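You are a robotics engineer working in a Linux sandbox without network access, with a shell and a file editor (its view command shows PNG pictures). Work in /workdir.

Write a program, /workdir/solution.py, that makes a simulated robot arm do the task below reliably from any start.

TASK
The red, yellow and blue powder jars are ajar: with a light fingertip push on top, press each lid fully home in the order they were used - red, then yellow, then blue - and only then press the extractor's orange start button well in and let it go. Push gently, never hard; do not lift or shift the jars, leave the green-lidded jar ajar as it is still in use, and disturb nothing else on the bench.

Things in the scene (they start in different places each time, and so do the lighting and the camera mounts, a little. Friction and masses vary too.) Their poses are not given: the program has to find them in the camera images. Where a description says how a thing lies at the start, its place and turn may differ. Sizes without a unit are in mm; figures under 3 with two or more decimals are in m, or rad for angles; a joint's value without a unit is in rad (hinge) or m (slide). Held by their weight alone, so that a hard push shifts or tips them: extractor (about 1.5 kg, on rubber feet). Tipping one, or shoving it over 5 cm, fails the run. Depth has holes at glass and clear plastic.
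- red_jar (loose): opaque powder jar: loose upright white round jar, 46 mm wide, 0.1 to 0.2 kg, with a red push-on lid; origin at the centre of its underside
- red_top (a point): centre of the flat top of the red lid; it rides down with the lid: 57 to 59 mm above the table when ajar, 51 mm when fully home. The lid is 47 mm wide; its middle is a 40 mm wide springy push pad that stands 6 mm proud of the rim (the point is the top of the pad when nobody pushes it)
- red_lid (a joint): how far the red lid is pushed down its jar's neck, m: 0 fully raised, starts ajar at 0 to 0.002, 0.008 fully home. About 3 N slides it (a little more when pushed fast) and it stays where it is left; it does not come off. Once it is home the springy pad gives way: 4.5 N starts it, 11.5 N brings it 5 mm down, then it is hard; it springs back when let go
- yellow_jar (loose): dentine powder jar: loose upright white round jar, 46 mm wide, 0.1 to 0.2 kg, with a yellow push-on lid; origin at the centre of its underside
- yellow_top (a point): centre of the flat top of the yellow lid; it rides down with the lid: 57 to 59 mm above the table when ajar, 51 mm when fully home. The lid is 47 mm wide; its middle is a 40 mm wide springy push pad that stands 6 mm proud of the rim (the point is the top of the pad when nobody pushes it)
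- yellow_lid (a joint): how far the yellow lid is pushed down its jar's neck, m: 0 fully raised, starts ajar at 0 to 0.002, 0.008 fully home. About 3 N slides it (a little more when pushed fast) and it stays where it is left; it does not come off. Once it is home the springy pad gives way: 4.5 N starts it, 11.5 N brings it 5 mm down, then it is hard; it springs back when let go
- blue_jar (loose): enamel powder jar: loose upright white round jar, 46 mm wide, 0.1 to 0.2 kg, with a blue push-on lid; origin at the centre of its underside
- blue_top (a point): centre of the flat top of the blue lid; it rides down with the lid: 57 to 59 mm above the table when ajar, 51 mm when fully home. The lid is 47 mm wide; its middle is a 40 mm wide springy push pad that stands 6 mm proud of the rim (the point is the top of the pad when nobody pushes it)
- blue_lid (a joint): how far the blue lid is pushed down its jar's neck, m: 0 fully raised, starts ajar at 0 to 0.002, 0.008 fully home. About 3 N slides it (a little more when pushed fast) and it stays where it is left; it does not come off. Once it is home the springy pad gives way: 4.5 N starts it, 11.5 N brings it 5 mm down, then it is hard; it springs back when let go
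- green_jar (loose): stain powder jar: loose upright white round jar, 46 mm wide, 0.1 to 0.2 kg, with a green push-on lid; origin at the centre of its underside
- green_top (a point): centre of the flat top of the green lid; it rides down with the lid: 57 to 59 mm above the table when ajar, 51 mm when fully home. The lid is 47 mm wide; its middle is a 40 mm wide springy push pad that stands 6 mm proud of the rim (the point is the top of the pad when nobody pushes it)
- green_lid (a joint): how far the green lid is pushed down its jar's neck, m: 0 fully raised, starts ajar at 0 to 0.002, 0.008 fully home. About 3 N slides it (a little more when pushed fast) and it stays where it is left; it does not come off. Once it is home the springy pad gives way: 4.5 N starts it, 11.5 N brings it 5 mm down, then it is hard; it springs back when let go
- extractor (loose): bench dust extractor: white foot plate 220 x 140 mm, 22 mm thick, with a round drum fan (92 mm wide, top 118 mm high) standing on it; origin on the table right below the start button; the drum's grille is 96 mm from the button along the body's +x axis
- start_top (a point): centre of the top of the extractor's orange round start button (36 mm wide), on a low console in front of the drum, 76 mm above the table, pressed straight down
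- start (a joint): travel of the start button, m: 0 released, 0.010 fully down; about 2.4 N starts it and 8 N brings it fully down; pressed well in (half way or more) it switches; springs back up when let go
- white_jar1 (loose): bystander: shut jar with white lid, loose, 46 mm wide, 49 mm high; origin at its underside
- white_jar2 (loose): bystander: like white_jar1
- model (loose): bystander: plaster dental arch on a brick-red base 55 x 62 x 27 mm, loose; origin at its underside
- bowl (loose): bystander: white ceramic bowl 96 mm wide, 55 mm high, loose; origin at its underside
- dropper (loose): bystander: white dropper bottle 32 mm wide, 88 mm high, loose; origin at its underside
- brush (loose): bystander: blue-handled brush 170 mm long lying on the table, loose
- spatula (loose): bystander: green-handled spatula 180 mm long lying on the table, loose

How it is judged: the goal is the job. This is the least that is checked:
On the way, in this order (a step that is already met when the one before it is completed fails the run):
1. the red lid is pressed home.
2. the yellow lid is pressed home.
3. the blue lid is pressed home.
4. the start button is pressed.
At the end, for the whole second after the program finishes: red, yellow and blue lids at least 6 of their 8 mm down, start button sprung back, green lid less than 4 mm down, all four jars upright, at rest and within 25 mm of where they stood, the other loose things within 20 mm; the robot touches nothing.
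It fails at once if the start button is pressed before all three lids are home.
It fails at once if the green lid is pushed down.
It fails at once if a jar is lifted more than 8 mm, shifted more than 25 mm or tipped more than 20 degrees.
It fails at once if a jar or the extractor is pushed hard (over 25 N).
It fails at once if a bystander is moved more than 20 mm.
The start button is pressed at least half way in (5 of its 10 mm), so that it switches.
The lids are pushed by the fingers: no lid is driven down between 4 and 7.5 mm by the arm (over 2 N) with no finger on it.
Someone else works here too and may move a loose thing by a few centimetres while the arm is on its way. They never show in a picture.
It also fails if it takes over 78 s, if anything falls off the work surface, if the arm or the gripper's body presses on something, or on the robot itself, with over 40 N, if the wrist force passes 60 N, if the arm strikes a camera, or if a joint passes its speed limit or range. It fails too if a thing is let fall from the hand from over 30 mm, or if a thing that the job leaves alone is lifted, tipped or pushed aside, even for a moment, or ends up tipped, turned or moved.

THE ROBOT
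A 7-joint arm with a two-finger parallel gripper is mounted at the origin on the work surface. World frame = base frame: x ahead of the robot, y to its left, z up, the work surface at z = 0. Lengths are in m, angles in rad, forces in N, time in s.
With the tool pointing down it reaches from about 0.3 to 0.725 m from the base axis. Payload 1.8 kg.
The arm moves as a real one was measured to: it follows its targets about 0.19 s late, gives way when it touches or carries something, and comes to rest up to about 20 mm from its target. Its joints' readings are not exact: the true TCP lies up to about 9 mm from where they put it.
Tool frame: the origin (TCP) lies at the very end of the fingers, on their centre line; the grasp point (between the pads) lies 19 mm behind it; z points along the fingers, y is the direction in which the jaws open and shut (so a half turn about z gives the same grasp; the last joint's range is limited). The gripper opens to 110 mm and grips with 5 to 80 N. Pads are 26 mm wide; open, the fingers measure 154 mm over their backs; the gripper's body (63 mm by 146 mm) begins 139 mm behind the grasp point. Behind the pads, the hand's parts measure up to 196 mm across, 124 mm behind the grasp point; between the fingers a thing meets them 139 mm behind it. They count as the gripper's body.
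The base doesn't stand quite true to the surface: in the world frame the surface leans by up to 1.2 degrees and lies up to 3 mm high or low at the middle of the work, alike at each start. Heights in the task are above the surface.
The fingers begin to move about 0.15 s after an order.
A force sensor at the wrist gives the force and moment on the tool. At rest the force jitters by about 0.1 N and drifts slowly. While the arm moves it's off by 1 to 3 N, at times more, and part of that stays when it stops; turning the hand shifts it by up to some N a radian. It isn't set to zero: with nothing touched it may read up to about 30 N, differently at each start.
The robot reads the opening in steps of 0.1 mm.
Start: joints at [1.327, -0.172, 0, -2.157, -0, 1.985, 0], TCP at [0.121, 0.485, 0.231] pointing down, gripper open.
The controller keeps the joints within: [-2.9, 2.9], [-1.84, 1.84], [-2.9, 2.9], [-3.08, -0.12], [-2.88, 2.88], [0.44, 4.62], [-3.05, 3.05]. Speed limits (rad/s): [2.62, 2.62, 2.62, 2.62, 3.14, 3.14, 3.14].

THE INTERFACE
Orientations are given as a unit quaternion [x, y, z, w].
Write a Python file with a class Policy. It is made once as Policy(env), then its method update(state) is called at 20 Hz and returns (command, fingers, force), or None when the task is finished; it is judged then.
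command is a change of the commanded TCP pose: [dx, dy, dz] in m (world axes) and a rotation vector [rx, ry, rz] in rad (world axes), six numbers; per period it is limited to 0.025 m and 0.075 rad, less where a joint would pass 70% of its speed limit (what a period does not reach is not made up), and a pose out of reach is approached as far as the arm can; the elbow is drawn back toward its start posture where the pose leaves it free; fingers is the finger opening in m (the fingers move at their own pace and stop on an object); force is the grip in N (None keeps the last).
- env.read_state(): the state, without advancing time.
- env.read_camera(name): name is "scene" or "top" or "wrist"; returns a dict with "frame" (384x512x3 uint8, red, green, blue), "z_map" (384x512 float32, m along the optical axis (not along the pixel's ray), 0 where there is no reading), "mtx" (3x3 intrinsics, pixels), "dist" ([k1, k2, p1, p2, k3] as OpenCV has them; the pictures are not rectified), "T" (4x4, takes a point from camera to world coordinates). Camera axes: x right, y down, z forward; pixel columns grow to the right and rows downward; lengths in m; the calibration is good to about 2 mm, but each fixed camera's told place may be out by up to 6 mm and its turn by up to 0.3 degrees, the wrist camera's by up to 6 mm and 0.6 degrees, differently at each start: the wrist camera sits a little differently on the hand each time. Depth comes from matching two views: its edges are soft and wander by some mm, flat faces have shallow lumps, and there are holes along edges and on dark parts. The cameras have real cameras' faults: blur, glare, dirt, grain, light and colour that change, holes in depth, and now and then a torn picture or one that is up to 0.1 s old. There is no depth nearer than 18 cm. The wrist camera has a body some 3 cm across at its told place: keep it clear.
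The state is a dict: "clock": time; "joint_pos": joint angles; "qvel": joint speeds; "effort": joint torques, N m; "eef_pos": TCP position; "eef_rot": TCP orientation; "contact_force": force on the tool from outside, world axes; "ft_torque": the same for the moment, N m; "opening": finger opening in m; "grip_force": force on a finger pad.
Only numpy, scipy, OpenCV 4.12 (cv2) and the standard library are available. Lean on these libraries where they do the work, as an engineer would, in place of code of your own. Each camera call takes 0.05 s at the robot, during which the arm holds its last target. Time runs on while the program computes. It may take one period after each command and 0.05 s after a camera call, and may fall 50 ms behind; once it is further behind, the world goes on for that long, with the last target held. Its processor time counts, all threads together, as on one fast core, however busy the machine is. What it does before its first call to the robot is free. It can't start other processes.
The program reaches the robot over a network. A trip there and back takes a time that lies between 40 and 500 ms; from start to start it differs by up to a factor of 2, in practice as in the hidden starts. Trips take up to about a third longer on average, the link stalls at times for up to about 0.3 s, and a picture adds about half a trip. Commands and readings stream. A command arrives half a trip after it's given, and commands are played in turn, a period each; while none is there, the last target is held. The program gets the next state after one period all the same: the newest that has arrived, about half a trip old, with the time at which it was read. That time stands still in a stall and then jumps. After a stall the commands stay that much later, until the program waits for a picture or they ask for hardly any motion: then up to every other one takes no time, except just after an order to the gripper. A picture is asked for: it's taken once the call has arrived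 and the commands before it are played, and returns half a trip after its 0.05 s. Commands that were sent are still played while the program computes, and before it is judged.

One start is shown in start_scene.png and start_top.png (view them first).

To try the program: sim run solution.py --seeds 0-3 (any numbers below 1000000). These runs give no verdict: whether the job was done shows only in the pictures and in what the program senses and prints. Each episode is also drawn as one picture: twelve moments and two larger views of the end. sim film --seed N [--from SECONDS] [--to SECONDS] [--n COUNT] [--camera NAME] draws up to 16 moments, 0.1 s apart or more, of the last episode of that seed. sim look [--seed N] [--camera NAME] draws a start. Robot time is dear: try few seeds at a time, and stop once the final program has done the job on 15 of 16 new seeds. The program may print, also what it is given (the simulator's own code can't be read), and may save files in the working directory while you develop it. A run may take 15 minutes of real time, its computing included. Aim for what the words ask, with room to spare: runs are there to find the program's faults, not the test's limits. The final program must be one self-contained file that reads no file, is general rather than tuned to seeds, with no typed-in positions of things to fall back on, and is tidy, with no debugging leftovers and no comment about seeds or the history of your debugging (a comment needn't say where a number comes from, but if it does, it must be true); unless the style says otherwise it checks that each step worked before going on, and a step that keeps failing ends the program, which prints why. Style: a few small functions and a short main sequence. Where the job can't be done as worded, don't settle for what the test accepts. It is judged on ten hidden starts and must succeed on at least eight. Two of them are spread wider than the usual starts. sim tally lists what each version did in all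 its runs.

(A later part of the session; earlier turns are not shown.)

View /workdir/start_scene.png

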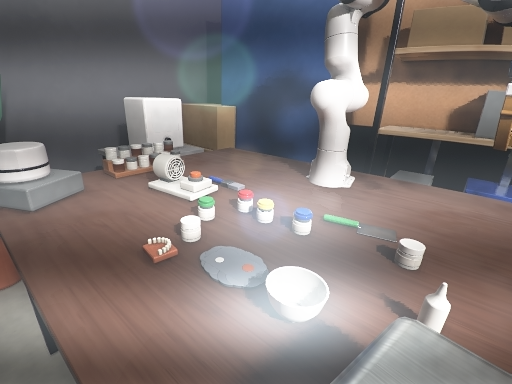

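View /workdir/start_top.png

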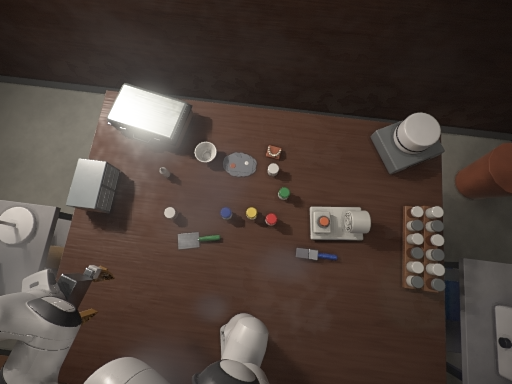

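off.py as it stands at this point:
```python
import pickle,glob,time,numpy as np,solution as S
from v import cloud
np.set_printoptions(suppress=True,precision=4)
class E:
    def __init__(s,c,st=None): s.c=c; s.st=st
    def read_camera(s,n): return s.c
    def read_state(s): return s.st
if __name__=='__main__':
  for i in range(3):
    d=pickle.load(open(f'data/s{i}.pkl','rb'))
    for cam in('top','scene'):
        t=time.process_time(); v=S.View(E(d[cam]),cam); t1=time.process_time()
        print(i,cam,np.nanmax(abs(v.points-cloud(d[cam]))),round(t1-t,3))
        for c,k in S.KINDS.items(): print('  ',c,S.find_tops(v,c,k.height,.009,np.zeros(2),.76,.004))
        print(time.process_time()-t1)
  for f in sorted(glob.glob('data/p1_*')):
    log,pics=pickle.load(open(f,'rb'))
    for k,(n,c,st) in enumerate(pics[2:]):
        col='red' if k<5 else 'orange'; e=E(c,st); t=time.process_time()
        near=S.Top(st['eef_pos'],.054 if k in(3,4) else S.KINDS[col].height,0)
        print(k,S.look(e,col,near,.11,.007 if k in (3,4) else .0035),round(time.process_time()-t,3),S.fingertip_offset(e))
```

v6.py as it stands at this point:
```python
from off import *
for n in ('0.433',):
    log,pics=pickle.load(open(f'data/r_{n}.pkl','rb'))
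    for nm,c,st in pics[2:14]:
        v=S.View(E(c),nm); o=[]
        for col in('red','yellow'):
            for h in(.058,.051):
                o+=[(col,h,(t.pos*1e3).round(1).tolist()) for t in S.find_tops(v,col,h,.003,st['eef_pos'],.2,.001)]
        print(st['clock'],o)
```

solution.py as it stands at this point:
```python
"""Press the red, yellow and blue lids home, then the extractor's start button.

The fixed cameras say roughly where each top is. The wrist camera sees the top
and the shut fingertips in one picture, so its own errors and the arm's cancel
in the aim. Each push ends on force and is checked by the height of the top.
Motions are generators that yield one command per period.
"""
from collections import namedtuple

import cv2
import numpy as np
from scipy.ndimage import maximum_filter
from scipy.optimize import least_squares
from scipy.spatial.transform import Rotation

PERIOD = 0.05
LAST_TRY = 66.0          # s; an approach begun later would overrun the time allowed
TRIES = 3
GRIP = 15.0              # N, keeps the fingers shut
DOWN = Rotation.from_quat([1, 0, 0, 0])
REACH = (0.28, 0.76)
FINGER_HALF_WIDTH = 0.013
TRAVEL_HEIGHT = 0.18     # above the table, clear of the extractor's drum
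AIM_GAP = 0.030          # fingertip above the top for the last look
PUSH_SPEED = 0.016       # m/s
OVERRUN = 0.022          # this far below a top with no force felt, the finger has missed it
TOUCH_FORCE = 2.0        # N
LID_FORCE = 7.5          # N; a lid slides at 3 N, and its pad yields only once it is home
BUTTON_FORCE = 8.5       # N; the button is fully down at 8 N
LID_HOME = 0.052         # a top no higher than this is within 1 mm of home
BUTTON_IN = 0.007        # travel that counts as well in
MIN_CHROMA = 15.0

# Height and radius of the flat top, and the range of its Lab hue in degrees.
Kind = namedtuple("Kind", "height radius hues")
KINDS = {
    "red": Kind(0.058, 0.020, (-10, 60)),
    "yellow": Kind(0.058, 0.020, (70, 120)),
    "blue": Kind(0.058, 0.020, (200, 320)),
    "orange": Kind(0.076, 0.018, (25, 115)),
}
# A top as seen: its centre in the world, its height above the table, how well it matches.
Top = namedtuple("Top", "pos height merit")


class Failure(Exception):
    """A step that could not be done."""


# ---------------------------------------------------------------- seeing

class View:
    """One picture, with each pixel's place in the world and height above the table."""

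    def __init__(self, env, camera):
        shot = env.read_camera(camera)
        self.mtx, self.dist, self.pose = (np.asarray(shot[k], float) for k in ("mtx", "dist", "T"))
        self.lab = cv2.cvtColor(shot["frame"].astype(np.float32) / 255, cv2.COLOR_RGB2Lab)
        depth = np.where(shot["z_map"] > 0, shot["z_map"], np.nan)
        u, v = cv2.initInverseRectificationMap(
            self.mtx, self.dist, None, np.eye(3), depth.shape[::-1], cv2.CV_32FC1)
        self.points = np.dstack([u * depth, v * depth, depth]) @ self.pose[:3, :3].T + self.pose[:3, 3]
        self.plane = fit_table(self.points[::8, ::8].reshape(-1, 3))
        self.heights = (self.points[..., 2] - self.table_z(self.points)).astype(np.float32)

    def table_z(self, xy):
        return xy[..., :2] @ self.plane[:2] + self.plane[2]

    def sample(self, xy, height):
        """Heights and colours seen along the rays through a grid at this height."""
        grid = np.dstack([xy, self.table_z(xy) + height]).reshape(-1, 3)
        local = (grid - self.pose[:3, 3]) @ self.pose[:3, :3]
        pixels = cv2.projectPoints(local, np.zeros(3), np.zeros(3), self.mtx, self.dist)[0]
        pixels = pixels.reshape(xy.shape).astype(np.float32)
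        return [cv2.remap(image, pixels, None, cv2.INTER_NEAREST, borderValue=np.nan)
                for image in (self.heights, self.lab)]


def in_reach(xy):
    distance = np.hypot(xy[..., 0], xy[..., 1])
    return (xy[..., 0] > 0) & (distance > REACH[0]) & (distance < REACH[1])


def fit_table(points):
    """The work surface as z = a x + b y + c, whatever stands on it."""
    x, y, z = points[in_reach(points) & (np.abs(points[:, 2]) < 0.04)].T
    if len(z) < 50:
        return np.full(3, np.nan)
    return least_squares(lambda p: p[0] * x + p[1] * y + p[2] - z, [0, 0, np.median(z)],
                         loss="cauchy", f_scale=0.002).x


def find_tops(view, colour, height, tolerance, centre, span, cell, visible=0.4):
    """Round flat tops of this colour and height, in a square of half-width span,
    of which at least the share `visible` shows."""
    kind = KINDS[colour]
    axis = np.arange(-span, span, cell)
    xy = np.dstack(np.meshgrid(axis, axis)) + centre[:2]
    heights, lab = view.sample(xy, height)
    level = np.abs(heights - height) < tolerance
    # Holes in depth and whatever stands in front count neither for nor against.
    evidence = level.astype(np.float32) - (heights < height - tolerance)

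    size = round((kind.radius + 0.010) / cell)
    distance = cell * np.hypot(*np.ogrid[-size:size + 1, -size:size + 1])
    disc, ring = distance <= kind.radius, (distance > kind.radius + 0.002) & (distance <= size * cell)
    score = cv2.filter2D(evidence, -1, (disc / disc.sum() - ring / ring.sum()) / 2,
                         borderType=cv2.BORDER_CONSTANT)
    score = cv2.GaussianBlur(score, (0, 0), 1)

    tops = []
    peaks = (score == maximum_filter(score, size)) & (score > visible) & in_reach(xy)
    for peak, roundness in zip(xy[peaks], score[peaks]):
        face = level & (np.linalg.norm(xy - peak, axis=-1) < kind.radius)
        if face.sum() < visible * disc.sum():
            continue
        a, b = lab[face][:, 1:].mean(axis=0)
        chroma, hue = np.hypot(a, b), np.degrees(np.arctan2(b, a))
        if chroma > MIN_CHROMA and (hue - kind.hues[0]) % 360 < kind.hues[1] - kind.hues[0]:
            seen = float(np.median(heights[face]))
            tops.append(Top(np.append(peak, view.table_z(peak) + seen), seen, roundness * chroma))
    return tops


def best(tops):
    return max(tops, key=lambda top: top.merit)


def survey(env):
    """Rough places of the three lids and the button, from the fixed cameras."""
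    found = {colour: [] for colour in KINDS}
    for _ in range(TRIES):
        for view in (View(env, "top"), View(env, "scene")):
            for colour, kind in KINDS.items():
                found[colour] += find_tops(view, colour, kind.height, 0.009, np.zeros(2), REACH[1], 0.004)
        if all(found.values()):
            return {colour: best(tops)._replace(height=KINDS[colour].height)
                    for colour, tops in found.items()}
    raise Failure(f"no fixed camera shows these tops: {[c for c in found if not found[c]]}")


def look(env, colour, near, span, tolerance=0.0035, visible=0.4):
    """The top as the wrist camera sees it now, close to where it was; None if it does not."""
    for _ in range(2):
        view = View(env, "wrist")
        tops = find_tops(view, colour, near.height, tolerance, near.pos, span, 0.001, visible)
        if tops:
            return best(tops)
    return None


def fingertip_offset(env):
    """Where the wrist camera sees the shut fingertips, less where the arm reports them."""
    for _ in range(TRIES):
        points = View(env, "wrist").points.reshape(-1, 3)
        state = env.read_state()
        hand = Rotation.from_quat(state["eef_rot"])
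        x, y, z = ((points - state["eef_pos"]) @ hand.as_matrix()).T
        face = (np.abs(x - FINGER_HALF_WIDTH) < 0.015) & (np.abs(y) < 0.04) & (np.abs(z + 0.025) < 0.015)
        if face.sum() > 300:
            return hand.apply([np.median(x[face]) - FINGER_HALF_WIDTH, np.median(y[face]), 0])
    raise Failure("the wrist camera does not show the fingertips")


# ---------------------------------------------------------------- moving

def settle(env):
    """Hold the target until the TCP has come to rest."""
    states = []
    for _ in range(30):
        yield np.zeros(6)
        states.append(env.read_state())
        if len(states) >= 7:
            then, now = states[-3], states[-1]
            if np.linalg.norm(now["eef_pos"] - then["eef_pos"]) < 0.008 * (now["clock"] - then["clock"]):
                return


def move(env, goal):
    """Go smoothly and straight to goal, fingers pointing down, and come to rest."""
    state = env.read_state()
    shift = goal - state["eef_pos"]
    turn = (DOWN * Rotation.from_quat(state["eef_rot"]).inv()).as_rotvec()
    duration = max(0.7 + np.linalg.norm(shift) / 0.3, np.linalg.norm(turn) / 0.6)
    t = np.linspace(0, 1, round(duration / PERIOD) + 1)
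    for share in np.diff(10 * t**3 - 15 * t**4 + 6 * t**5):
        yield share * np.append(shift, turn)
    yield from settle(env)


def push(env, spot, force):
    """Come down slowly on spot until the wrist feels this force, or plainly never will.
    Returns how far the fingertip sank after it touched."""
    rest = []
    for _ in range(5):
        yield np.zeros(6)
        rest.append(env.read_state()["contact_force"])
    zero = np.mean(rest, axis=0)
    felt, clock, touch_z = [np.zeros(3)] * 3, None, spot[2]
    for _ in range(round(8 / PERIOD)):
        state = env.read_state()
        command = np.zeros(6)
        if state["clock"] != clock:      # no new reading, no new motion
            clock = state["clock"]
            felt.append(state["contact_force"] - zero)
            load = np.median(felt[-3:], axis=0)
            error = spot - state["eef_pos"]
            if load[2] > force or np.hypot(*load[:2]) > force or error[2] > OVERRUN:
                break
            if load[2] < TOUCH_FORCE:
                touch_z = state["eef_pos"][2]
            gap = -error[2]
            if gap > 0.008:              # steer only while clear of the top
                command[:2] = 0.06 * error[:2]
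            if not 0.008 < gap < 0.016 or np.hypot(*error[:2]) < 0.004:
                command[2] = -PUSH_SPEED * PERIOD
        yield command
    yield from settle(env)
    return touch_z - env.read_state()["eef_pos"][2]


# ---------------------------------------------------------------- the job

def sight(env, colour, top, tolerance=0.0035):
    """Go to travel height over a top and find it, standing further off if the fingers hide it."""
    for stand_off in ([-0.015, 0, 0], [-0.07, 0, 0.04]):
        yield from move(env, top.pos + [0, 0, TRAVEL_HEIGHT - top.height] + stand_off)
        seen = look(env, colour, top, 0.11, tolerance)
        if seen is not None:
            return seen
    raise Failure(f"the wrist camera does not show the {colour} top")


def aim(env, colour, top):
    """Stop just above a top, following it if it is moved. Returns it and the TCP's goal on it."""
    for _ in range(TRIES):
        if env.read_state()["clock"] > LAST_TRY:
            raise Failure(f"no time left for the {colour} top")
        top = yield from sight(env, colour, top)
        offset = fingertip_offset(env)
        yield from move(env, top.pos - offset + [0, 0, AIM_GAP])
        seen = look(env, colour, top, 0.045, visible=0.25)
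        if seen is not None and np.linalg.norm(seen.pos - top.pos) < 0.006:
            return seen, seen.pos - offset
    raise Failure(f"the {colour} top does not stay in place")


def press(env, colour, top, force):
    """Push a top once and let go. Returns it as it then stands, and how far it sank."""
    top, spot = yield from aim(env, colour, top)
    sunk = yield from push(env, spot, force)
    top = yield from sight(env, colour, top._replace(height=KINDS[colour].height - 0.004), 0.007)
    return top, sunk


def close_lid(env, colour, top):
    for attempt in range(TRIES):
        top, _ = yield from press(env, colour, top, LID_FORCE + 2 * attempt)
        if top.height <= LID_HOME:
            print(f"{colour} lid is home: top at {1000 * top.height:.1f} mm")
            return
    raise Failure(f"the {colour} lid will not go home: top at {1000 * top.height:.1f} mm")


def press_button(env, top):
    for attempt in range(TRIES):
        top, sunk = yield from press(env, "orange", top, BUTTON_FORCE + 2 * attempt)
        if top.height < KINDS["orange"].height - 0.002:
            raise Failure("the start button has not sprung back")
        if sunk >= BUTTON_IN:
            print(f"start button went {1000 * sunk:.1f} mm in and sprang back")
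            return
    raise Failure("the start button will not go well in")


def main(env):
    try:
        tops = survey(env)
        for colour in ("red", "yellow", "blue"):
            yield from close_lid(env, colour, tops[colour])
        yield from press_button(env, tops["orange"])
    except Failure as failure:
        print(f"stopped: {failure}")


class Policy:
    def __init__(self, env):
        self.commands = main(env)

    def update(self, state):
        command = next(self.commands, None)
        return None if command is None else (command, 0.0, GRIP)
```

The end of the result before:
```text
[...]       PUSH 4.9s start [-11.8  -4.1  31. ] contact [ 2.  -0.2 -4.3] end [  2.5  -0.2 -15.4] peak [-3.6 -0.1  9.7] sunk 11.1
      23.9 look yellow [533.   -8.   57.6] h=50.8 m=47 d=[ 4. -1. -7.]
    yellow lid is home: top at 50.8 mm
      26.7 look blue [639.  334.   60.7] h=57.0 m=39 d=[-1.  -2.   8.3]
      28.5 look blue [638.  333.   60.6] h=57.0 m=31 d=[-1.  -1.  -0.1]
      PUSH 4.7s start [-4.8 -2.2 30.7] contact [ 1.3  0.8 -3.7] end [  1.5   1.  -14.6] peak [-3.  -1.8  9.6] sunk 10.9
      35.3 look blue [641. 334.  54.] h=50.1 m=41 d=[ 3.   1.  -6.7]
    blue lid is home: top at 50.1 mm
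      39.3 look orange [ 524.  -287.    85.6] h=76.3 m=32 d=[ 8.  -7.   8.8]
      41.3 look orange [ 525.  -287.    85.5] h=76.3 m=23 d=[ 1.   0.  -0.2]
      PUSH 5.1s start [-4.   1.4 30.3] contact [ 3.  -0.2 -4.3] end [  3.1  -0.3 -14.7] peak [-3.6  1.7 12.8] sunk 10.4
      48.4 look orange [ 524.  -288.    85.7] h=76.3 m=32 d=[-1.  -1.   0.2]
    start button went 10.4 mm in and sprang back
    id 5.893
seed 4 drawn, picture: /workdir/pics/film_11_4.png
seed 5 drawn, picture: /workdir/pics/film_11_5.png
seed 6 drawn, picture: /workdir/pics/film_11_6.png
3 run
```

```bash
cd /workdir; cat > v6.py <<'E'
from off import *
log,pics=pickle.load(open('data/p1_1.69.pkl','rb'))
for (nm,c,st),h in zip(pics[3:7],(.058,.058,.047,.051)):
    v=S.View(E(c),nm); print(h,[t.pos for t in S.find_tops(v,'red',h,.003,st['eef_pos'],.2,.001,.25)],[t.pos for t in S.find_tops(v,'yellow',.058,.003,st['eef_pos'],.2,.001)])
for n,(a,b) in (('2.603',(21.0,22.2)),('13.112',(21.5,22.8))):
  log,pics=pickle.load(open(f'data/r_{n}.pkl','rb')); cmd=log[0][0]['eef_pos'].copy()
  for i,(st,r) in enumerate(log[:-1]):
    cmd+=r[0][:3]
    if a<st['clock']<b or (a-3.4<st['clock']<a and i%4==0): print(i,round(st['clock'],2),(cmd*1e3).round(1),(st['eef_pos']*1e3).round(1),st['qvel'][[1,3,5]].round(3),(st['contact_force']-log[0][0]['contact_force']).round(1))
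E
python3 v6.py
```

View /workdir/pics/film_11_5.png

```text
0.058 [array([ 0.5122, -0.017 ,  0.0621])] [array([0.5592, 0.043 , 0.0612])]
0.058 [array([ 0.5124, -0.0169,  0.062 ])] [array([0.5594, 0.0441, 0.0612])]
0.047 [array([ 0.5146, -0.0168,  0.0498])] [array([0.5586, 0.0442, 0.061 ])]
0.051 [array([ 0.5152, -0.0165,  0.0544])] [array([0.5592, 0.0435, 0.0612])]
296 17.7 [578.4 -40.3  81.2] [565.8 -39.5  88.7] [ 0.032 -0.     0.037] [ 1.9 -1.1 -0.6]
300 17.91 [580.6 -40.   78. ] [566.9 -38.5  84.6] [0.05  0.012 0.034] [ 2.4 -1.3 -0.1]
304 18.11 [582.5 -39.9  74.8] [568.9 -38.   81. ] [0.055 0.031 0.023] [ 2.8 -0.7  0.1]
308 18.31 [583.8 -39.8  71.6] [571.2 -37.8  77.9] [0.053 0.03  0.023] [ 1.7 -0.4  0.1]
312 18.48 [584.7 -39.8  68.4] [572.9 -37.8  75.1] [0.047 0.022 0.024] [ 3.1 -1.8  0.1]
316 18.71 [585.1 -39.8  65.2] [574.5 -37.7  71.5] [0.04  0.011 0.028] [ 2.7 -0.6 -0. ]
320 18.91 [585.3 -39.8  62. ] [575.3 -37.7  68.3] [0.034 0.004 0.031] [ 2.  -0.5  0.4]
324 19.11 [585.4 -39.8  58.8] [575.9 -37.6  65.1] [0.031 0.    0.031] [ 2.5 -0.9 -0.3]
328 19.31 [585.4 -39.8  55.6] [576.3 -37.6  62.1] [0.03  0.001 0.03 ] [ 2.5 -0.9  0.1]
332 19.51 [585.4 -39.8  52.4] [576.5 -37.6  61. ] [-0. -0.  0.] [ 1.6 -0.9  2.3]
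336 19.71 [585.4 -39.8  49.2] [576.6 -37.6  60.6] [0.012 0.    0.011] [ 1.5 -0.5  2.9]
340 19.9 [585.4 -39.8  46. ] [576.7 -37.6  58.5] [ 0.028 -0.     0.023] [ 1.3 -0.8  3.2]
344 20.09 [585.4 -39.8  42.8] [576.7 -37.6  55.4] [ 0.032 -0.     0.026] [ 0.5 -1.5  3.4]
348 20.31 [585.4 -39.8  39.6] [576.7 -37.6  52.4] [0.009 0.    0.007] [ 0.2 -0.8  5.3]
352 20.51 [585.4 -39.8  36.4] [576.9 -37.6  52.1] [0.007 0.    0.007] [ 0.2 -0.9  5.7]
356 20.71 [585.4 -39.8  33.2] [576.9 -37.6  50.9] [0.012 0.    0.008] [-0.7 -1.3  6.9]
360 20.91 [585.4 -39.8  31.6] [576.9 -37.6  49.9] [ 0.008 -0.     0.006] [-0.9 -1.2  9. ]
362 21.01 [585.4 -39.8  31.6] [577.  -37.6  49.4] [ 0.01  -0.     0.009] [-1.  -1.1  9.4]
363 21.06 [585.4 -39.8  31.6] [577.  -37.6  49.2] [ 0.01  -0.     0.008] [-1.1 -1.2  9.9]
364 21.11 [585.4 -39.8  31.6] [577.  -37.6  48.9] [ 0.009 -0.     0.007] [-1.1 -0.9 10.2]
365 21.16 [585.4 -39.8  31.6] [576.9 -37.6  48.7] [ 0.004 -0.     0.002] [-1.  -1.  10.2]
366 21.21 [585.4 -39.8  31.7] [576.9 -37.6  48.7] [-0.001  0.001  0.   ] [-1.2 -1.1 10.2]
367 21.25 [585.3 -39.8  32.4] [576.9 -37.6  48.7] [ 0.    -0.001  0.002] [-1.1 -1.1 10.4]
368 21.31 [585.2 -39.8  34.1] [576.9 -37.6  48.7] [-0.    -0.001  0.001] [-1.2 -1.1 10.4]
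369 21.36 [584.9 -39.9  37. ] [576.9 -37.6  48.7] [ 0. -0. -0.] [-1.  -0.9 10.4]
370 21.4 [584.5 -39.9  41.4] [576.9 -37.6  48.7] [-0.001  0.     0.   ] [-1.1 -1.  10.4]
371 21.46 [584.  -40.   47.2] [576.9 -37.6  48.7] [-0.001 -0.     0.   ] [-1.1 -0.9 10.5]
372 21.5 [583.4 -40.1  54.4] [576.9 -37.6  48.7] [ 0.     0.001 -0.001] [-1.2 -0.9 10.5]
373 21.56 [582.6 -40.1  62.9] [576.9 -37.6  48.7] [0. 0. 0.] [-1.3 -0.8 10.5]
374 21.61 [581.8 -40.2  72.5] [576.9 -37.6  48.7] [ 0.  0. -0.] [-1.2 -1.1 10.3]
375 21.64 [580.9 -40.3  82.8] [576.9 -37.6  48.7] [-0. -0. -0.] [-1.3 -1.  10.5]
376 21.7 [579.9 -40.4  93.7] [577.1 -37.7  48.9] [-0.017 -0.001 -0.001] [-1.3 -1.2  9.5]
377 21.76 [578.9 -40.6 104.6] [577.7 -37.7  50.1] [-0.052  0.004 -0.013] [-0.2 -1.4  8.2]
378 21.8 [578.  -40.7 115.5] [578.5 -37.7  51.8] [-0.081 -0.    -0.002] [ 1.  -0.3  6. ]
379 21.86 [577.1 -40.8 125.8] [580.1 -37.7  55. ] [-0.096  0.006 -0.011] [ 3.1 -0.9  0.1]
380 21.9 [576.2 -40.9 135.4] [581.4 -37.8  57.6] [-0.116  0.003  0.004] [ 2.1 -0.1 -0.1]
381 21.96 [575.5 -41.  143.9] [583.5 -38.   62.5] [-0.169  0.016 -0.068] [ 2.6 -0.9 -0.7]
382 22.01 [574.8 -41.  151.1] [584.6 -38.2  68.3] [-0.228  0.042 -0.195] [ 2.1 -1.8 -1. ]
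383 22.06 [574.3 -41.1 156.9] [585.1 -38.4  76. ] [-0.289  0.067 -0.297] [ 2.3 -1.3 -1.8]
384 22.11 [573.9 -41.1 161.3] [585.3 -38.5  85.3] [-0.341  0.083 -0.367] [ 3.7  0.8 -1.8]
385 22.16 [573.7 -41.2 164.2] [585.2 -38.7  96. ] [-0.377  0.093 -0.404] [ 3.2 -0.4 -0.7]
304 18.26 [479.5 214.9  83.9] [470.3 212.3  86.9] [ 0.001  0.    -0.   ] [ 0.6  2.8 -0.1]
308 18.46 [481.  215.6  80.7] [470.3 212.1  86.6] [ 0.01  -0.     0.011] [0.1 2.8 0.4]
312 18.66 [482.4 216.3  77.5] [470.9 212.5  84.4] [0.04  0.001 0.039] [-0.1  3.1 -0. ]
316 18.86 [483.6 216.9  74.3] [471.9 213.2  80.7] [0.052 0.015 0.036] [-0.2  2.6  0. ]
320 19.06 [484.5 217.3  71.1] [473.2 214.   77.3] [0.048 0.015 0.031] [ 0.3  2.9 -0.2]
324 19.23 [485.2 217.5  67.9] [474.3 214.6  74.6] [0.043 0.011 0.032] [0.  3.3 0.3]
328 19.45 [485.5 217.6  64.7] [475.4 215.1  71.2] [0.038 0.003 0.034] [-0.4  3.2 -0.1]
332 19.66 [485.7 217.6  61.5] [476.  215.3  67.8] [ 0.035 -0.     0.034] [0.2 2.9 0.3]
336 19.86 [485.7 217.6  58.3] [476.6 215.5  64.7] [ 0.034 -0.     0.034] [0.1 2.8 0.2]
340 20.06 [485.7 217.6  55.1] [477.1 215.6  61.7] [ 0.033 -0.     0.033] [0.7 2.5 0.1]
344 20.25 [485.7 217.6  51.9] [477.5 215.7  59.1] [0.009 0.    0.007] [-0.4  2.8  3. ]
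348 20.46 [485.7 217.6  48.7] [477.5 215.8  58.9] [0.004 0.    0.006] [-0.4  2.7  3.3]
352 20.66 [485.7 217.6  45.5] [477.7 215.8  57.5] [0.026 0.001 0.022] [-1.1  2.7  3.7]
356 20.85 [485.7 217.6  42.3] [477.7 215.8  54.7] [ 0.035 -0.     0.029] [-1.2  2.1  3.6]
360 21.06 [485.7 217.6  39.1] [477.7 215.8  51.6] [0.015 0.    0.01 ] [-1.7  2.5  5.2]
364 21.26 [485.7 217.6  35.9] [477.9 215.9  51.2] [ 0.006 -0.     0.009] [-2.3  2.5  6.2]
368 21.46 [485.7 217.6  32.7] [478.  215.9  50. ] [ 0.014 -0.     0.012] [-2.3  2.2  7.6]
369 21.51 [485.7 217.6  31.9] [478.  215.9  49.7] [ 0.013 -0.     0.01 ] [-2.8  2.6  8. ]
370 21.56 [485.7 217.6  31.9] [478.  215.9  49.4] [ 0.011 -0.     0.012] [-3.1  2.3  8.5]
371 21.61 [485.7 217.6  31.9] [478.3 216.1  49.2] [ 0.011 -0.     0.026] [-2.7  1.8  8.6]
372 21.66 [485.7 217.6  31.9] [478.4 216.1  49. ] [ 0.012 -0.     0.008] [-2.6  2.4  8.9]
373 21.71 [485.7 217.6  31.9] [478.4 216.   48.7] [0.011 0.    0.009] [-2.8  2.1  9.6]
374 21.75 [485.7 217.6  31.9] [478.4 216.1  48.5] [ 0.012 -0.     0.009] [-3.2  2.2  9.7]
375 21.81 [485.7 217.6  31.9] [478.4 216.1  48.2] [ 0.01  -0.     0.007] [-3.1  1.9 10.2]
376 21.85 [485.7 217.6  31.9] [478.4 216.1  48. ] [ 0.005 -0.     0.002] [-3.4  2.1 10.2]
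377 21.91 [485.7 217.6  32. ] [478.3 216.   47.9] [-0.     0.001 -0.001] [-3.2  1.9 10.4]
378 21.96 [485.6 217.6  32.7] [478.4 216.1  47.9] [0.    0.    0.001] [-3.1  2.  10.6]
379 22.01 [485.5 217.6  34.3] [478.4 216.1  47.9] [-0.001  0.     0.   ] [-3.   2.2 10.3]
380 22.06 [485.1 217.6  37.2] [478.4 216.   47.9] [-0.  0. -0.] [-2.9  2.1 10.4]
381 22.09 [484.6 217.5  41.5] [478.4 216.   47.9] [ 0.    -0.    -0.001] [-2.9  1.9 10.2]
382 22.16 [484.  217.5  47.3] [478.4 216.   47.9] [ 0. -0.  0.] [-3.   1.9 10.3]
383 22.21 [483.1 217.4  54.5] [478.4 216.   47.9] [-0.     0.001 -0.   ] [-3.   2.1 10.3]
384 22.25 [482.2 217.4  62.9] [478.4 216.   47.9] [-0. -0. -0.] [-3.   2.3 10.5]
385 22.31 [481.1 217.3  72.3] [478.3 216.1  47.9] [-0.     0.001 -0.001] [-2.9  2.2 10.2]
386 22.34 [479.9 217.2  82.5] [478.3 216.1  47.9] [-0.001  0.     0.001] [-2.8  1.9 10.2]
387 22.4 [478.7 217.1  93.2] [478.5 216.1  48.2] [-0.018 -0.001  0.006] [-2.5  2.   9.6]
388 22.46 [477.4 217.  104.1] [479.1 216.4  49.4] [-0.06  -0.001  0.005] [-2.2  3.   7.4]
389 22.51 [476.2 217.  114.8] [480.1 216.8  51.5] [-0.096  0.     0.001] [-1.2  2.5  4.5]
390 22.55 [475.  216.9 125. ] [481.3 217.3  53.8] [-0.108  0.    -0.001] [ 1.1  3.1 -0.3]
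391 22.61 [473.9 216.8 134.5] [483.1 218.1  57.6] [-0.142 -0.001 -0.008] [ 1.6  3.3 -1.6]
392 22.66 [473.  216.7 142.9] [484.3 218.7  61.9] [-0.204  0.003 -0.113] [ 0.6  3.3 -1.7]
393 22.71 [472.2 216.7 150.1] [484.7 219.   67.7] [-0.276  0.017 -0.235] [ 0.5  1.9 -0.2]
394 22.75 [471.5 216.6 155.8] [484.5 219.   73.9] [-0.335  0.033 -0.318] [-1.1  3.6  0. ]
```

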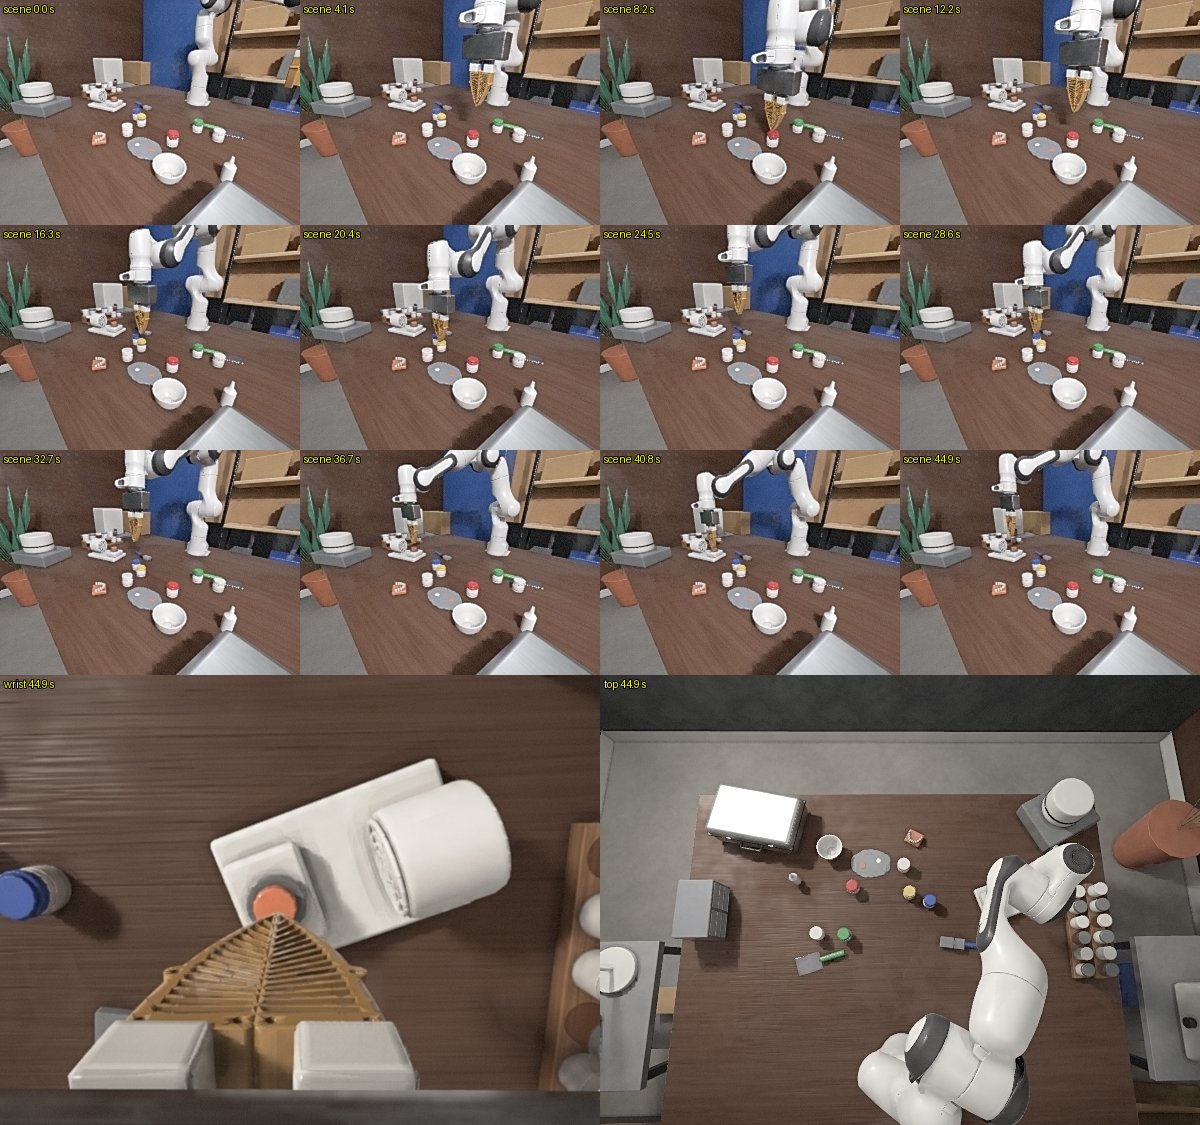

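```bash
cd /workdir; python3 - <<'E'
s=open('solution.py').read()
s=s.replace('''                touch_z = state["eef_pos"][2]
''','''                touch_z = state["eef_pos"][2]
            else:
                command[:2] = PUSH_SLANT * PUSH_SPEED * PERIOD * inward(spot)
''')
s=s.replace('''            if gap > 0.008:              # steer only while clear of the top''','''            if gap > 0.008:              # steer only while clear of the top''')
s=s.replace('''def push(env''','''def inward(point):
    return -point[:2] / np.linalg.norm(point[:2])


def push(env''')
s=s.replace('''# ---------------------------------------------------------------- the job
''','''def release(env, spot):
    """Take the load off the fingertip and lift it clear without dragging the top."""
    for _ in range(12):
        yield 0.0025 * np.r_[RELEASE_SLANT * inward(spot), 1, 0, 0, 0]
    yield from settle(env)


# ---------------------------------------------------------------- the job
''')
s=s.replace('''    sunk = yield from push(env, spot, force)
''','''    sunk = yield from push(env, spot, force)
    yield from release(env, spot)
''')
s=s.replace("TOUCH_FORCE = 2.0 ","""# Under load and on lifting, the fingertip creeps away from the base: lean both strokes inward.
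PUSH_SLANT = 0.25
RELEASE_SLANT = 0.4
TOUCH_FORCE = 2.0 """)
s=s.replace("LID_FORCE = 7.5","LID_FORCE = 6.5").replace("BUTTON_FORCE = 8.5","BUTTON_FORCE = 8.0")
open('solution.py','w').write(s)
E
sh mk.sh; sim run dbg.py --seeds 7-9
```

```text
seed 7: ran (49.26 s, 0.85 s of it while the program computed)
  peaks (forces smoothed over 0.04 s; joint_speed as a share of its limit): {'wrist_N': 13.32, 'joint_speed': 0.3}
  printed:
    survey {'red': ([588.0, 216.0, 53.0], 43), 'yellow': ([576.0, 64.0, 54.0], 38), 'blue': ([516.0, -144.0, 59.0], 33), 'orange': ([584.0, -380.0, 76.0], 31)}
      4.5 look red [603.  218.   59.2] h=57.4 m=53 d=[15.   2.   6.2]
      6.6 look red [604.  218.   58.9] h=57.5 m=38 d=[ 1.   0.  -0.3]
      PUSH 4.4s start [-7.3 -2.7 31.6] contact [ 1.5  0.3 -2.2] end [  1.3   0.3 -11.4] peak [-2.2 -0.4  8. ] sunk 10.3
      13.7 look red [605.  217.   52.5] h=50.6 m=53 d=[ 1.  -1.  -6.4]
    red lid is home: top at 50.6 mm
      15.5 look yellow [590.   65.   59.5] h=56.8 m=41 d=[14.   1.   5.1]
      17.3 look yellow [590.   66.   59.5] h=56.8 m=31 d=[ 0.  1. -0.]
      PUSH 4.3s start [-6.1 -4.6 29.4] contact [ 0.5  0.2 -1.3] end [  0.5   0.2 -10.5] peak [-2.7 -0.2  8.4] sunk 9.2
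      24.5 look yellow [592.   65.   53.7] h=50.8 m=45 d=[ 2.  -1.  -5.8]
    yellow lid is home: top at 50.8 mm
      26.5 look blue [ 527.  -147.    63.7] h=58.5 m=50 d=[11.  -3.   4.3]
      28.4 look blue [ 527.  -146.    63.6] h=58.6 m=37 d=[ 0.   1.  -0.1]
      PUSH 4.4s start [-8.6 -3.  30. ] contact [ 0.4 -0.1 -1.3] end [  0.9  -0.2 -12.2] peak [-2.1  0.5  8.5] sunk 11.0
      35.7 look blue [ 529.  -147.    56.1] h=50.9 m=50 d=[ 2.  -1.  -7.4]
    blue lid is home: top at 50.9 mm
      38.1 look orange [ 591.  -385.    83.3] h=76.3 m=34 d=[ 7. -5.  7.]
      40.2 look orange [ 592.  -384.    83.2] h=76.2 m=24 d=[ 1.   1.  -0.1]
      PUSH 4.9s start [-6.2  3.6 31.3] contact [ 1.8 -0.4 -1.2] end [  1.8  -0.5 -12. ] peak [-2.9  1.2 12.8] sunk 10.7
      47.8 look orange [ 592.  -385.    83.3] h=76.1 m=35 d=[ 0. -1.  0.]
    start button went 10.7 mm in and sprang back
    id 3.129
seed 8: ran (49.29 s, 0.64 s of it while the program computed)
  peaks (forces smoothed over 0.04 s; joint_speed as a share of its limit): {'wrist_N': 11.65, 'joint_speed': 0.31}
  printed:
    survey {'red': ([444.0, 16.0, 65.0], 32), 'yellow': ([624.0, 44.0, 50.0], 29), 'blue': ([496.0, 148.0, 51.0], 21), 'orange': ([580.0, -392.0, 82.0], 18)}
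      4.4 look red [453.   16.   62.9] h=57.5 m=53 d=[ 9.   0.  -1.8]
      6.1 look red [453.   16.   62.1] h=57.5 m=28 d=[ 0.   0.  -0.8]
      PUSH 4.2s start [ 1.3 -0.1 29.3] contact [ 0.3  0.1 -1.4] end [  0.1   0.2 -11.4] peak [-1.9  0.1  8.6] sunk 10.2
      13.2 look red [453.  15.  56.] h=50.6 m=53 d=[ 0.  -1.  -6.1]
    red lid is home: top at 50.6 mm
      15.3 look yellow [616.   31.   60.8] h=57.4 m=44 d=[ -8.  -13.   10.3]
      16.9 look yellow [615.   32.   60.3] h=57.4 m=34 d=[-1.   1.  -0.5]
      PUSH 4.8s start [-4.7  2.2 30.8] contact [ 1.5  0.  -1.3] end [  1.2   0.  -12. ] peak [-1.5 -0.1  9. ] sunk 10.8
      24.5 look yellow [615.   30.   54.1] h=50.7 m=45 d=[ 0.  -2.  -6.1]
    yellow lid is home: top at 50.7 mm
      26.4 look blue [483.  140.   60.4] h=56.8 m=44 d=[-13.   -8.    9.8]
      28.1 look blue [482.  140.   60.3] h=56.8 m=28 d=[-1.   0.  -0.1]
      PUSH 4.4s start [-2.9  1.8 30.6] contact [ 0.1  0.3 -1.2] end [ -0.1   0.3 -11.3] peak [-1.4 -0.4  9.3] sunk 10.0
      35.3 look blue [483.  139.   54.6] h=50.6 m=46 d=[ 1.  -1.  -5.7]
    blue lid is home: top at 50.6 mm
      38.6 look orange [ 585. -400.   84.] h=76.0 m=41 d=[ 5.  -8.   1.7]
      40.7 look orange [ 585.  -399.    83.7] h=76.1 m=31 d=[ 0.   1.  -0.3]
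      PUSH 4.7s start [-6.5  2.9 31.7] contact [ 1.2 -1.1 -1.4] end [  1.2  -1.2 -12. ] peak [-2.2  1.4 11.5] sunk 10.6
      47.9 look orange [ 584.  -400.    83.9] h=76.0 m=42 d=[-1.  -1.   0.2]
    start button went 10.6 mm in and sprang back
    id 0.212
seed 9: ran (51.08 s, 0.81 s of it while the program computed)
  peaks (forces smoothed over 0.04 s; joint_speed as a share of its limit): {'wrist_N': 12.28, 'joint_speed': 0.29}
  printed:
    survey {'red': ([476.0, -92.0, 55.0], 34), 'yellow': ([604.0, 44.0, 52.0], 29), 'blue': ([632.0, 284.0, 51.0], 16), 'orange': ([604.0, -200.0, 72.0], 24)}
      4.6 look red [ 482.  -101.    65.2] h=58.0 m=45 d=[ 6.  -9.  10.1]
      6.3 look red [ 481.  -101.    64.2] h=58.0 m=24 d=[-1.  0. -1.]
      PUSH 4.3s start [ 1.8 -0.7 28.7] contact [ 0.3  0.  -2.2] end [  0.1   0.1 -12.6] peak [-1.3 -0.1  8.3] sunk 10.7
      13.6 look red [ 482.  -103.    57.8] h=50.5 m=51 d=[ 1.  -2.  -6.4]
    red lid is home: top at 50.5 mm
      15.7 look yellow [610.   38.   61.7] h=57.0 m=48 d=[ 6.  -6.   9.3]
      17.7 look yellow [610.   39.   60.9] h=57.1 m=36 d=[ 0.   1.  -0.8]
      PUSH 4.6s start [-7.  -1.7 32.1] contact [ 1.7 -0.4 -2.3] end [  1.6  -0.4 -12.7] peak [-2.5  0.   8.9] sunk 10.5
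      25.3 look yellow [611.   38.   55.3] h=50.5 m=50 d=[ 1.  -1.  -5.6]
    yellow lid is home: top at 50.5 mm
      27.6 look blue [640.  284.   60.6] h=57.5 m=45 d=[8.  0.  9.4]
      29.6 look blue [639. 283.  60.] h=57.5 m=28 d=[-1.  -1.  -0.6]
      PUSH 4.5s start [-5.8  0.3 31.6] contact [ 1.5 -0.1 -2.2] end [  1.4  -0.1 -13.2] peak [-2.4 -0.8  8.7] sunk 11.2
      37.0 look blue [641.  283.   53.2] h=50.1 m=45 d=[ 2.   0.  -6.8]
    blue lid is home: top at 50.1 mm
      40.1 look orange [ 610.  -209.    82.6] h=75.8 m=42 d=[ 6.  -9.  10.4]
      42.1 look orange [ 609.  -209.    81.9] h=75.9 m=22 d=[-1.   0.  -0.7]
      PUSH 4.8s start [ 0.6 -0.6 30.2] contact [ 0.8  0.9 -2.2] end [  0.6   1.  -12.8] peak [-1.3  0.6 12. ] sunk 10.7
      49.7 look orange [ 609.  -209.    82.6] h=75.8 m=45 d=[0.  0.  0.7]
    start button went 10.7 mm in and sprang back
    id 5.847
seed 7 drawn, picture: /workdir/pics/film_14_7.png
seed 8 drawn, picture: /workdir/pics/film_14_8.png
seed 9 drawn, picture: /workdir/pics/film_14_9.png
3 run
```

```bash
cd /workdir; cat > v7.py <<'E'
from off import *
import re,sys,collections
src=open('solution.py').read()
src=src.replace("if chroma > MIN_CHROMA and (hue - kind.hues[0]) % 360 < kind.hues[1] - kind.hues[0]:","if True:").replace("roundness * chroma))","(round(float(hue%360)),round(float(chroma)),round(float(roundness),2))))")
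M={}; exec(src,M)
W=collections.defaultdict(list)
for f in sorted(glob.glob('data/r_*')):
    log,pics=pickle.load(open(f,'rb')); print(f)
    for nm,c,st in pics[:2]:
        v=M['View'](E(c),nm)
        for col in('red','orange'):
            print('  ',nm,col[0],[t.merit for t in sorted(M['find_tops'](v,col,S.KINDS[col].height,.009,np.zeros(2),.76,.004),key=lambda t:-t.merit[1])])
    o=[]
    for nm,c,st in pics[2:]:
        if st['eef_pos'][2]<.13:
            v=M['View'](E(c),nm)
            for col in('red','orange'): o+=[t.merit for t in M['find_tops'](v,col,S.KINDS[col].height,.0035,st['eef_pos'],.045,.001,.25)]
    print('   close',o)
E
python3 v7.py
```

```text
data/r_0.212.pkl
   top r [(31, 47, 0.68), (95, 44, 0.57), (142, 36, 0.64), (287, 27, 0.7)]
   top o [(54, 33, 0.56), (95, 2, 0.41)]
   scene r [(30, 48, 0.59), (98, 48, 0.61), (289, 36, 0.57), (144, 34, 0.55), (96, 5, 0.61), (98, 2, 0.41)]
   scene o [(55, 37, 0.48), (55, 30, 0.48)]
   close [(29, 60, 0.47), (104, 55, 0.61), (287, 50, 0.55), (57, 49, 0.63)]
data/r_0.433.pkl
   top r [(90, 53, 0.72), (33, 48, 0.69), (140, 39, 0.71), (285, 30, 0.65), (88, 12, 0.43)]
   top o [(56, 44, 0.62), (95, 11, 0.46), (98, 6, 0.45)]
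   scene r [(31, 59, 0.58), (102, 56, 0.58), (143, 51, 0.64), (104, 51, 0.53), (287, 51, 0.64)]
   scene o [(70, 50, 0.47), (72, 41, 0.45)]
   close [(30, 54, 0.54), (100, 56, 0.63), (286, 45, 0.53), (52, 41, 0.54), (53, 43, 0.64), (55, 48, 0.64)]
data/r_13.112.pkl
   top r [(94, 56, 0.7), (32, 49, 0.74), (140, 40, 0.69), (282, 34, 0.71), (98, 12, 0.42), (89, 6, 0.43)]
   top o [(52, 45, 0.62), (88, 5, 0.46), (89, 4, 0.43)]
   scene r [(29, 64, 0.55), (144, 51, 0.6), (103, 45, 0.63), (274, 42, 0.68)]
   scene o [(61, 45, 0.46), (64, 36, 0.47)]
   close [(31, 51, 0.49), (104, 54, 0.59), (279, 45, 0.57), (54, 47, 0.53)]
data/r_2.603.pkl
   top r [(287, 54, 0.74), (99, 48, 0.71), (21, 46, 0.63), (150, 44, 0.71), (250, 3, 0.41), (264, 3, 0.45), (221, 1, 0.42)]
   top o [(49, 36, 0.63), (225, 2, 0.4)]
   scene r [(30, 66, 0.71), (99, 63, 0.57), (288, 57, 0.55), (143, 54, 0.59), (92, 3, 0.61)]
   scene o [(57, 55, 0.44), (108, 4, 0.5)]
   close [(32, 62, 0.55), (90, 57, 0.7), (289, 48, 0.69), (48, 46, 0.56)]
data/r_3.129.pkl
   top r [(32, 64, 0.68), (101, 59, 0.65), (141, 50, 0.75), (286, 45, 0.73), (99, 13, 0.41), (87, 7, 0.45)]
   top o [(61, 48, 0.64)]
   scene r [(24, 48, 0.68), (289, 47, 0.51), (99, 47, 0.62), (288, 44, 0.49), (146, 41, 0.6)]
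   scene o [(55, 44, 0.48), (54, 37, 0.43)]
   close [(25, 59, 0.64), (106, 51, 0.59), (283, 55, 0.68), (60, 37, 0.66)]
data/r_5.281.pkl
   top r [(29, 55, 0.68), (98, 55, 0.7), (143, 51, 0.73), (286, 38, 0.69), (61, 3, 0.42)]
   top o [(56, 45, 0.6)]
   scene r [(29, 62, 0.61), (143, 60, 0.61), (101, 55, 0.63), (289, 47, 0.62), (92, 5, 0.59), (64, 3, 0.48)]
   scene o [(61, 48, 0.5)]
   close [(30, 58, 0.37), (30, 59, 0.37), (30, 60, 0.65), (97, 56, 0.6), (288, 52, 0.64), (50, 46, 0.56)]
data/r_5.847.pkl
   top r [(31, 49, 0.7), (143, 42, 0.71), (106, 40, 0.72), (274, 24, 0.69), (110, 0, 0.46)]
   top o [(90, 40, 0.6), (81, 5, 0.45)]
   scene r [(86, 44, 0.64), (32, 39, 0.62), (143, 39, 0.64), (285, 19, 0.66), (83, 7, 0.63), (93, 6, 0.46), (86, 5, 0.41)]
   scene o [(53, 43, 0.52), (85, 5, 0.43)]
   close [(27, 53, 0.46), (95, 54, 0.64), (286, 45, 0.62), (51, 48, 0.48)]
data/r_5.893.pkl
   top r [(31, 59, 0.7), (90, 51, 0.73), (289, 47, 0.69), (142, 36, 0.71), (77, 7, 0.43), (77, 7, 0.5), (83, 6, 0.58), (74, 5, 0.4)]
   top o [(56, 37, 0.62), (69, 9, 0.45), (68, 2, 0.42), (86, 2, 0.43)]
   scene r [(29, 60, 0.67), (94, 50, 0.57), (286, 47, 0.7), (145, 39, 0.5), (145, 37, 0.53), (73, 5, 0.42), (74, 3, 0.62), (99, 1, 0.45)]
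   scene o [(56, 42, 0.44), (55, 40, 0.47), (71, 8, 0.4), (85, 4, 0.41)]
   close [(28, 57, 0.55), (105, 48, 0.76), (285, 49, 0.63), (57, 38, 0.6)]
```

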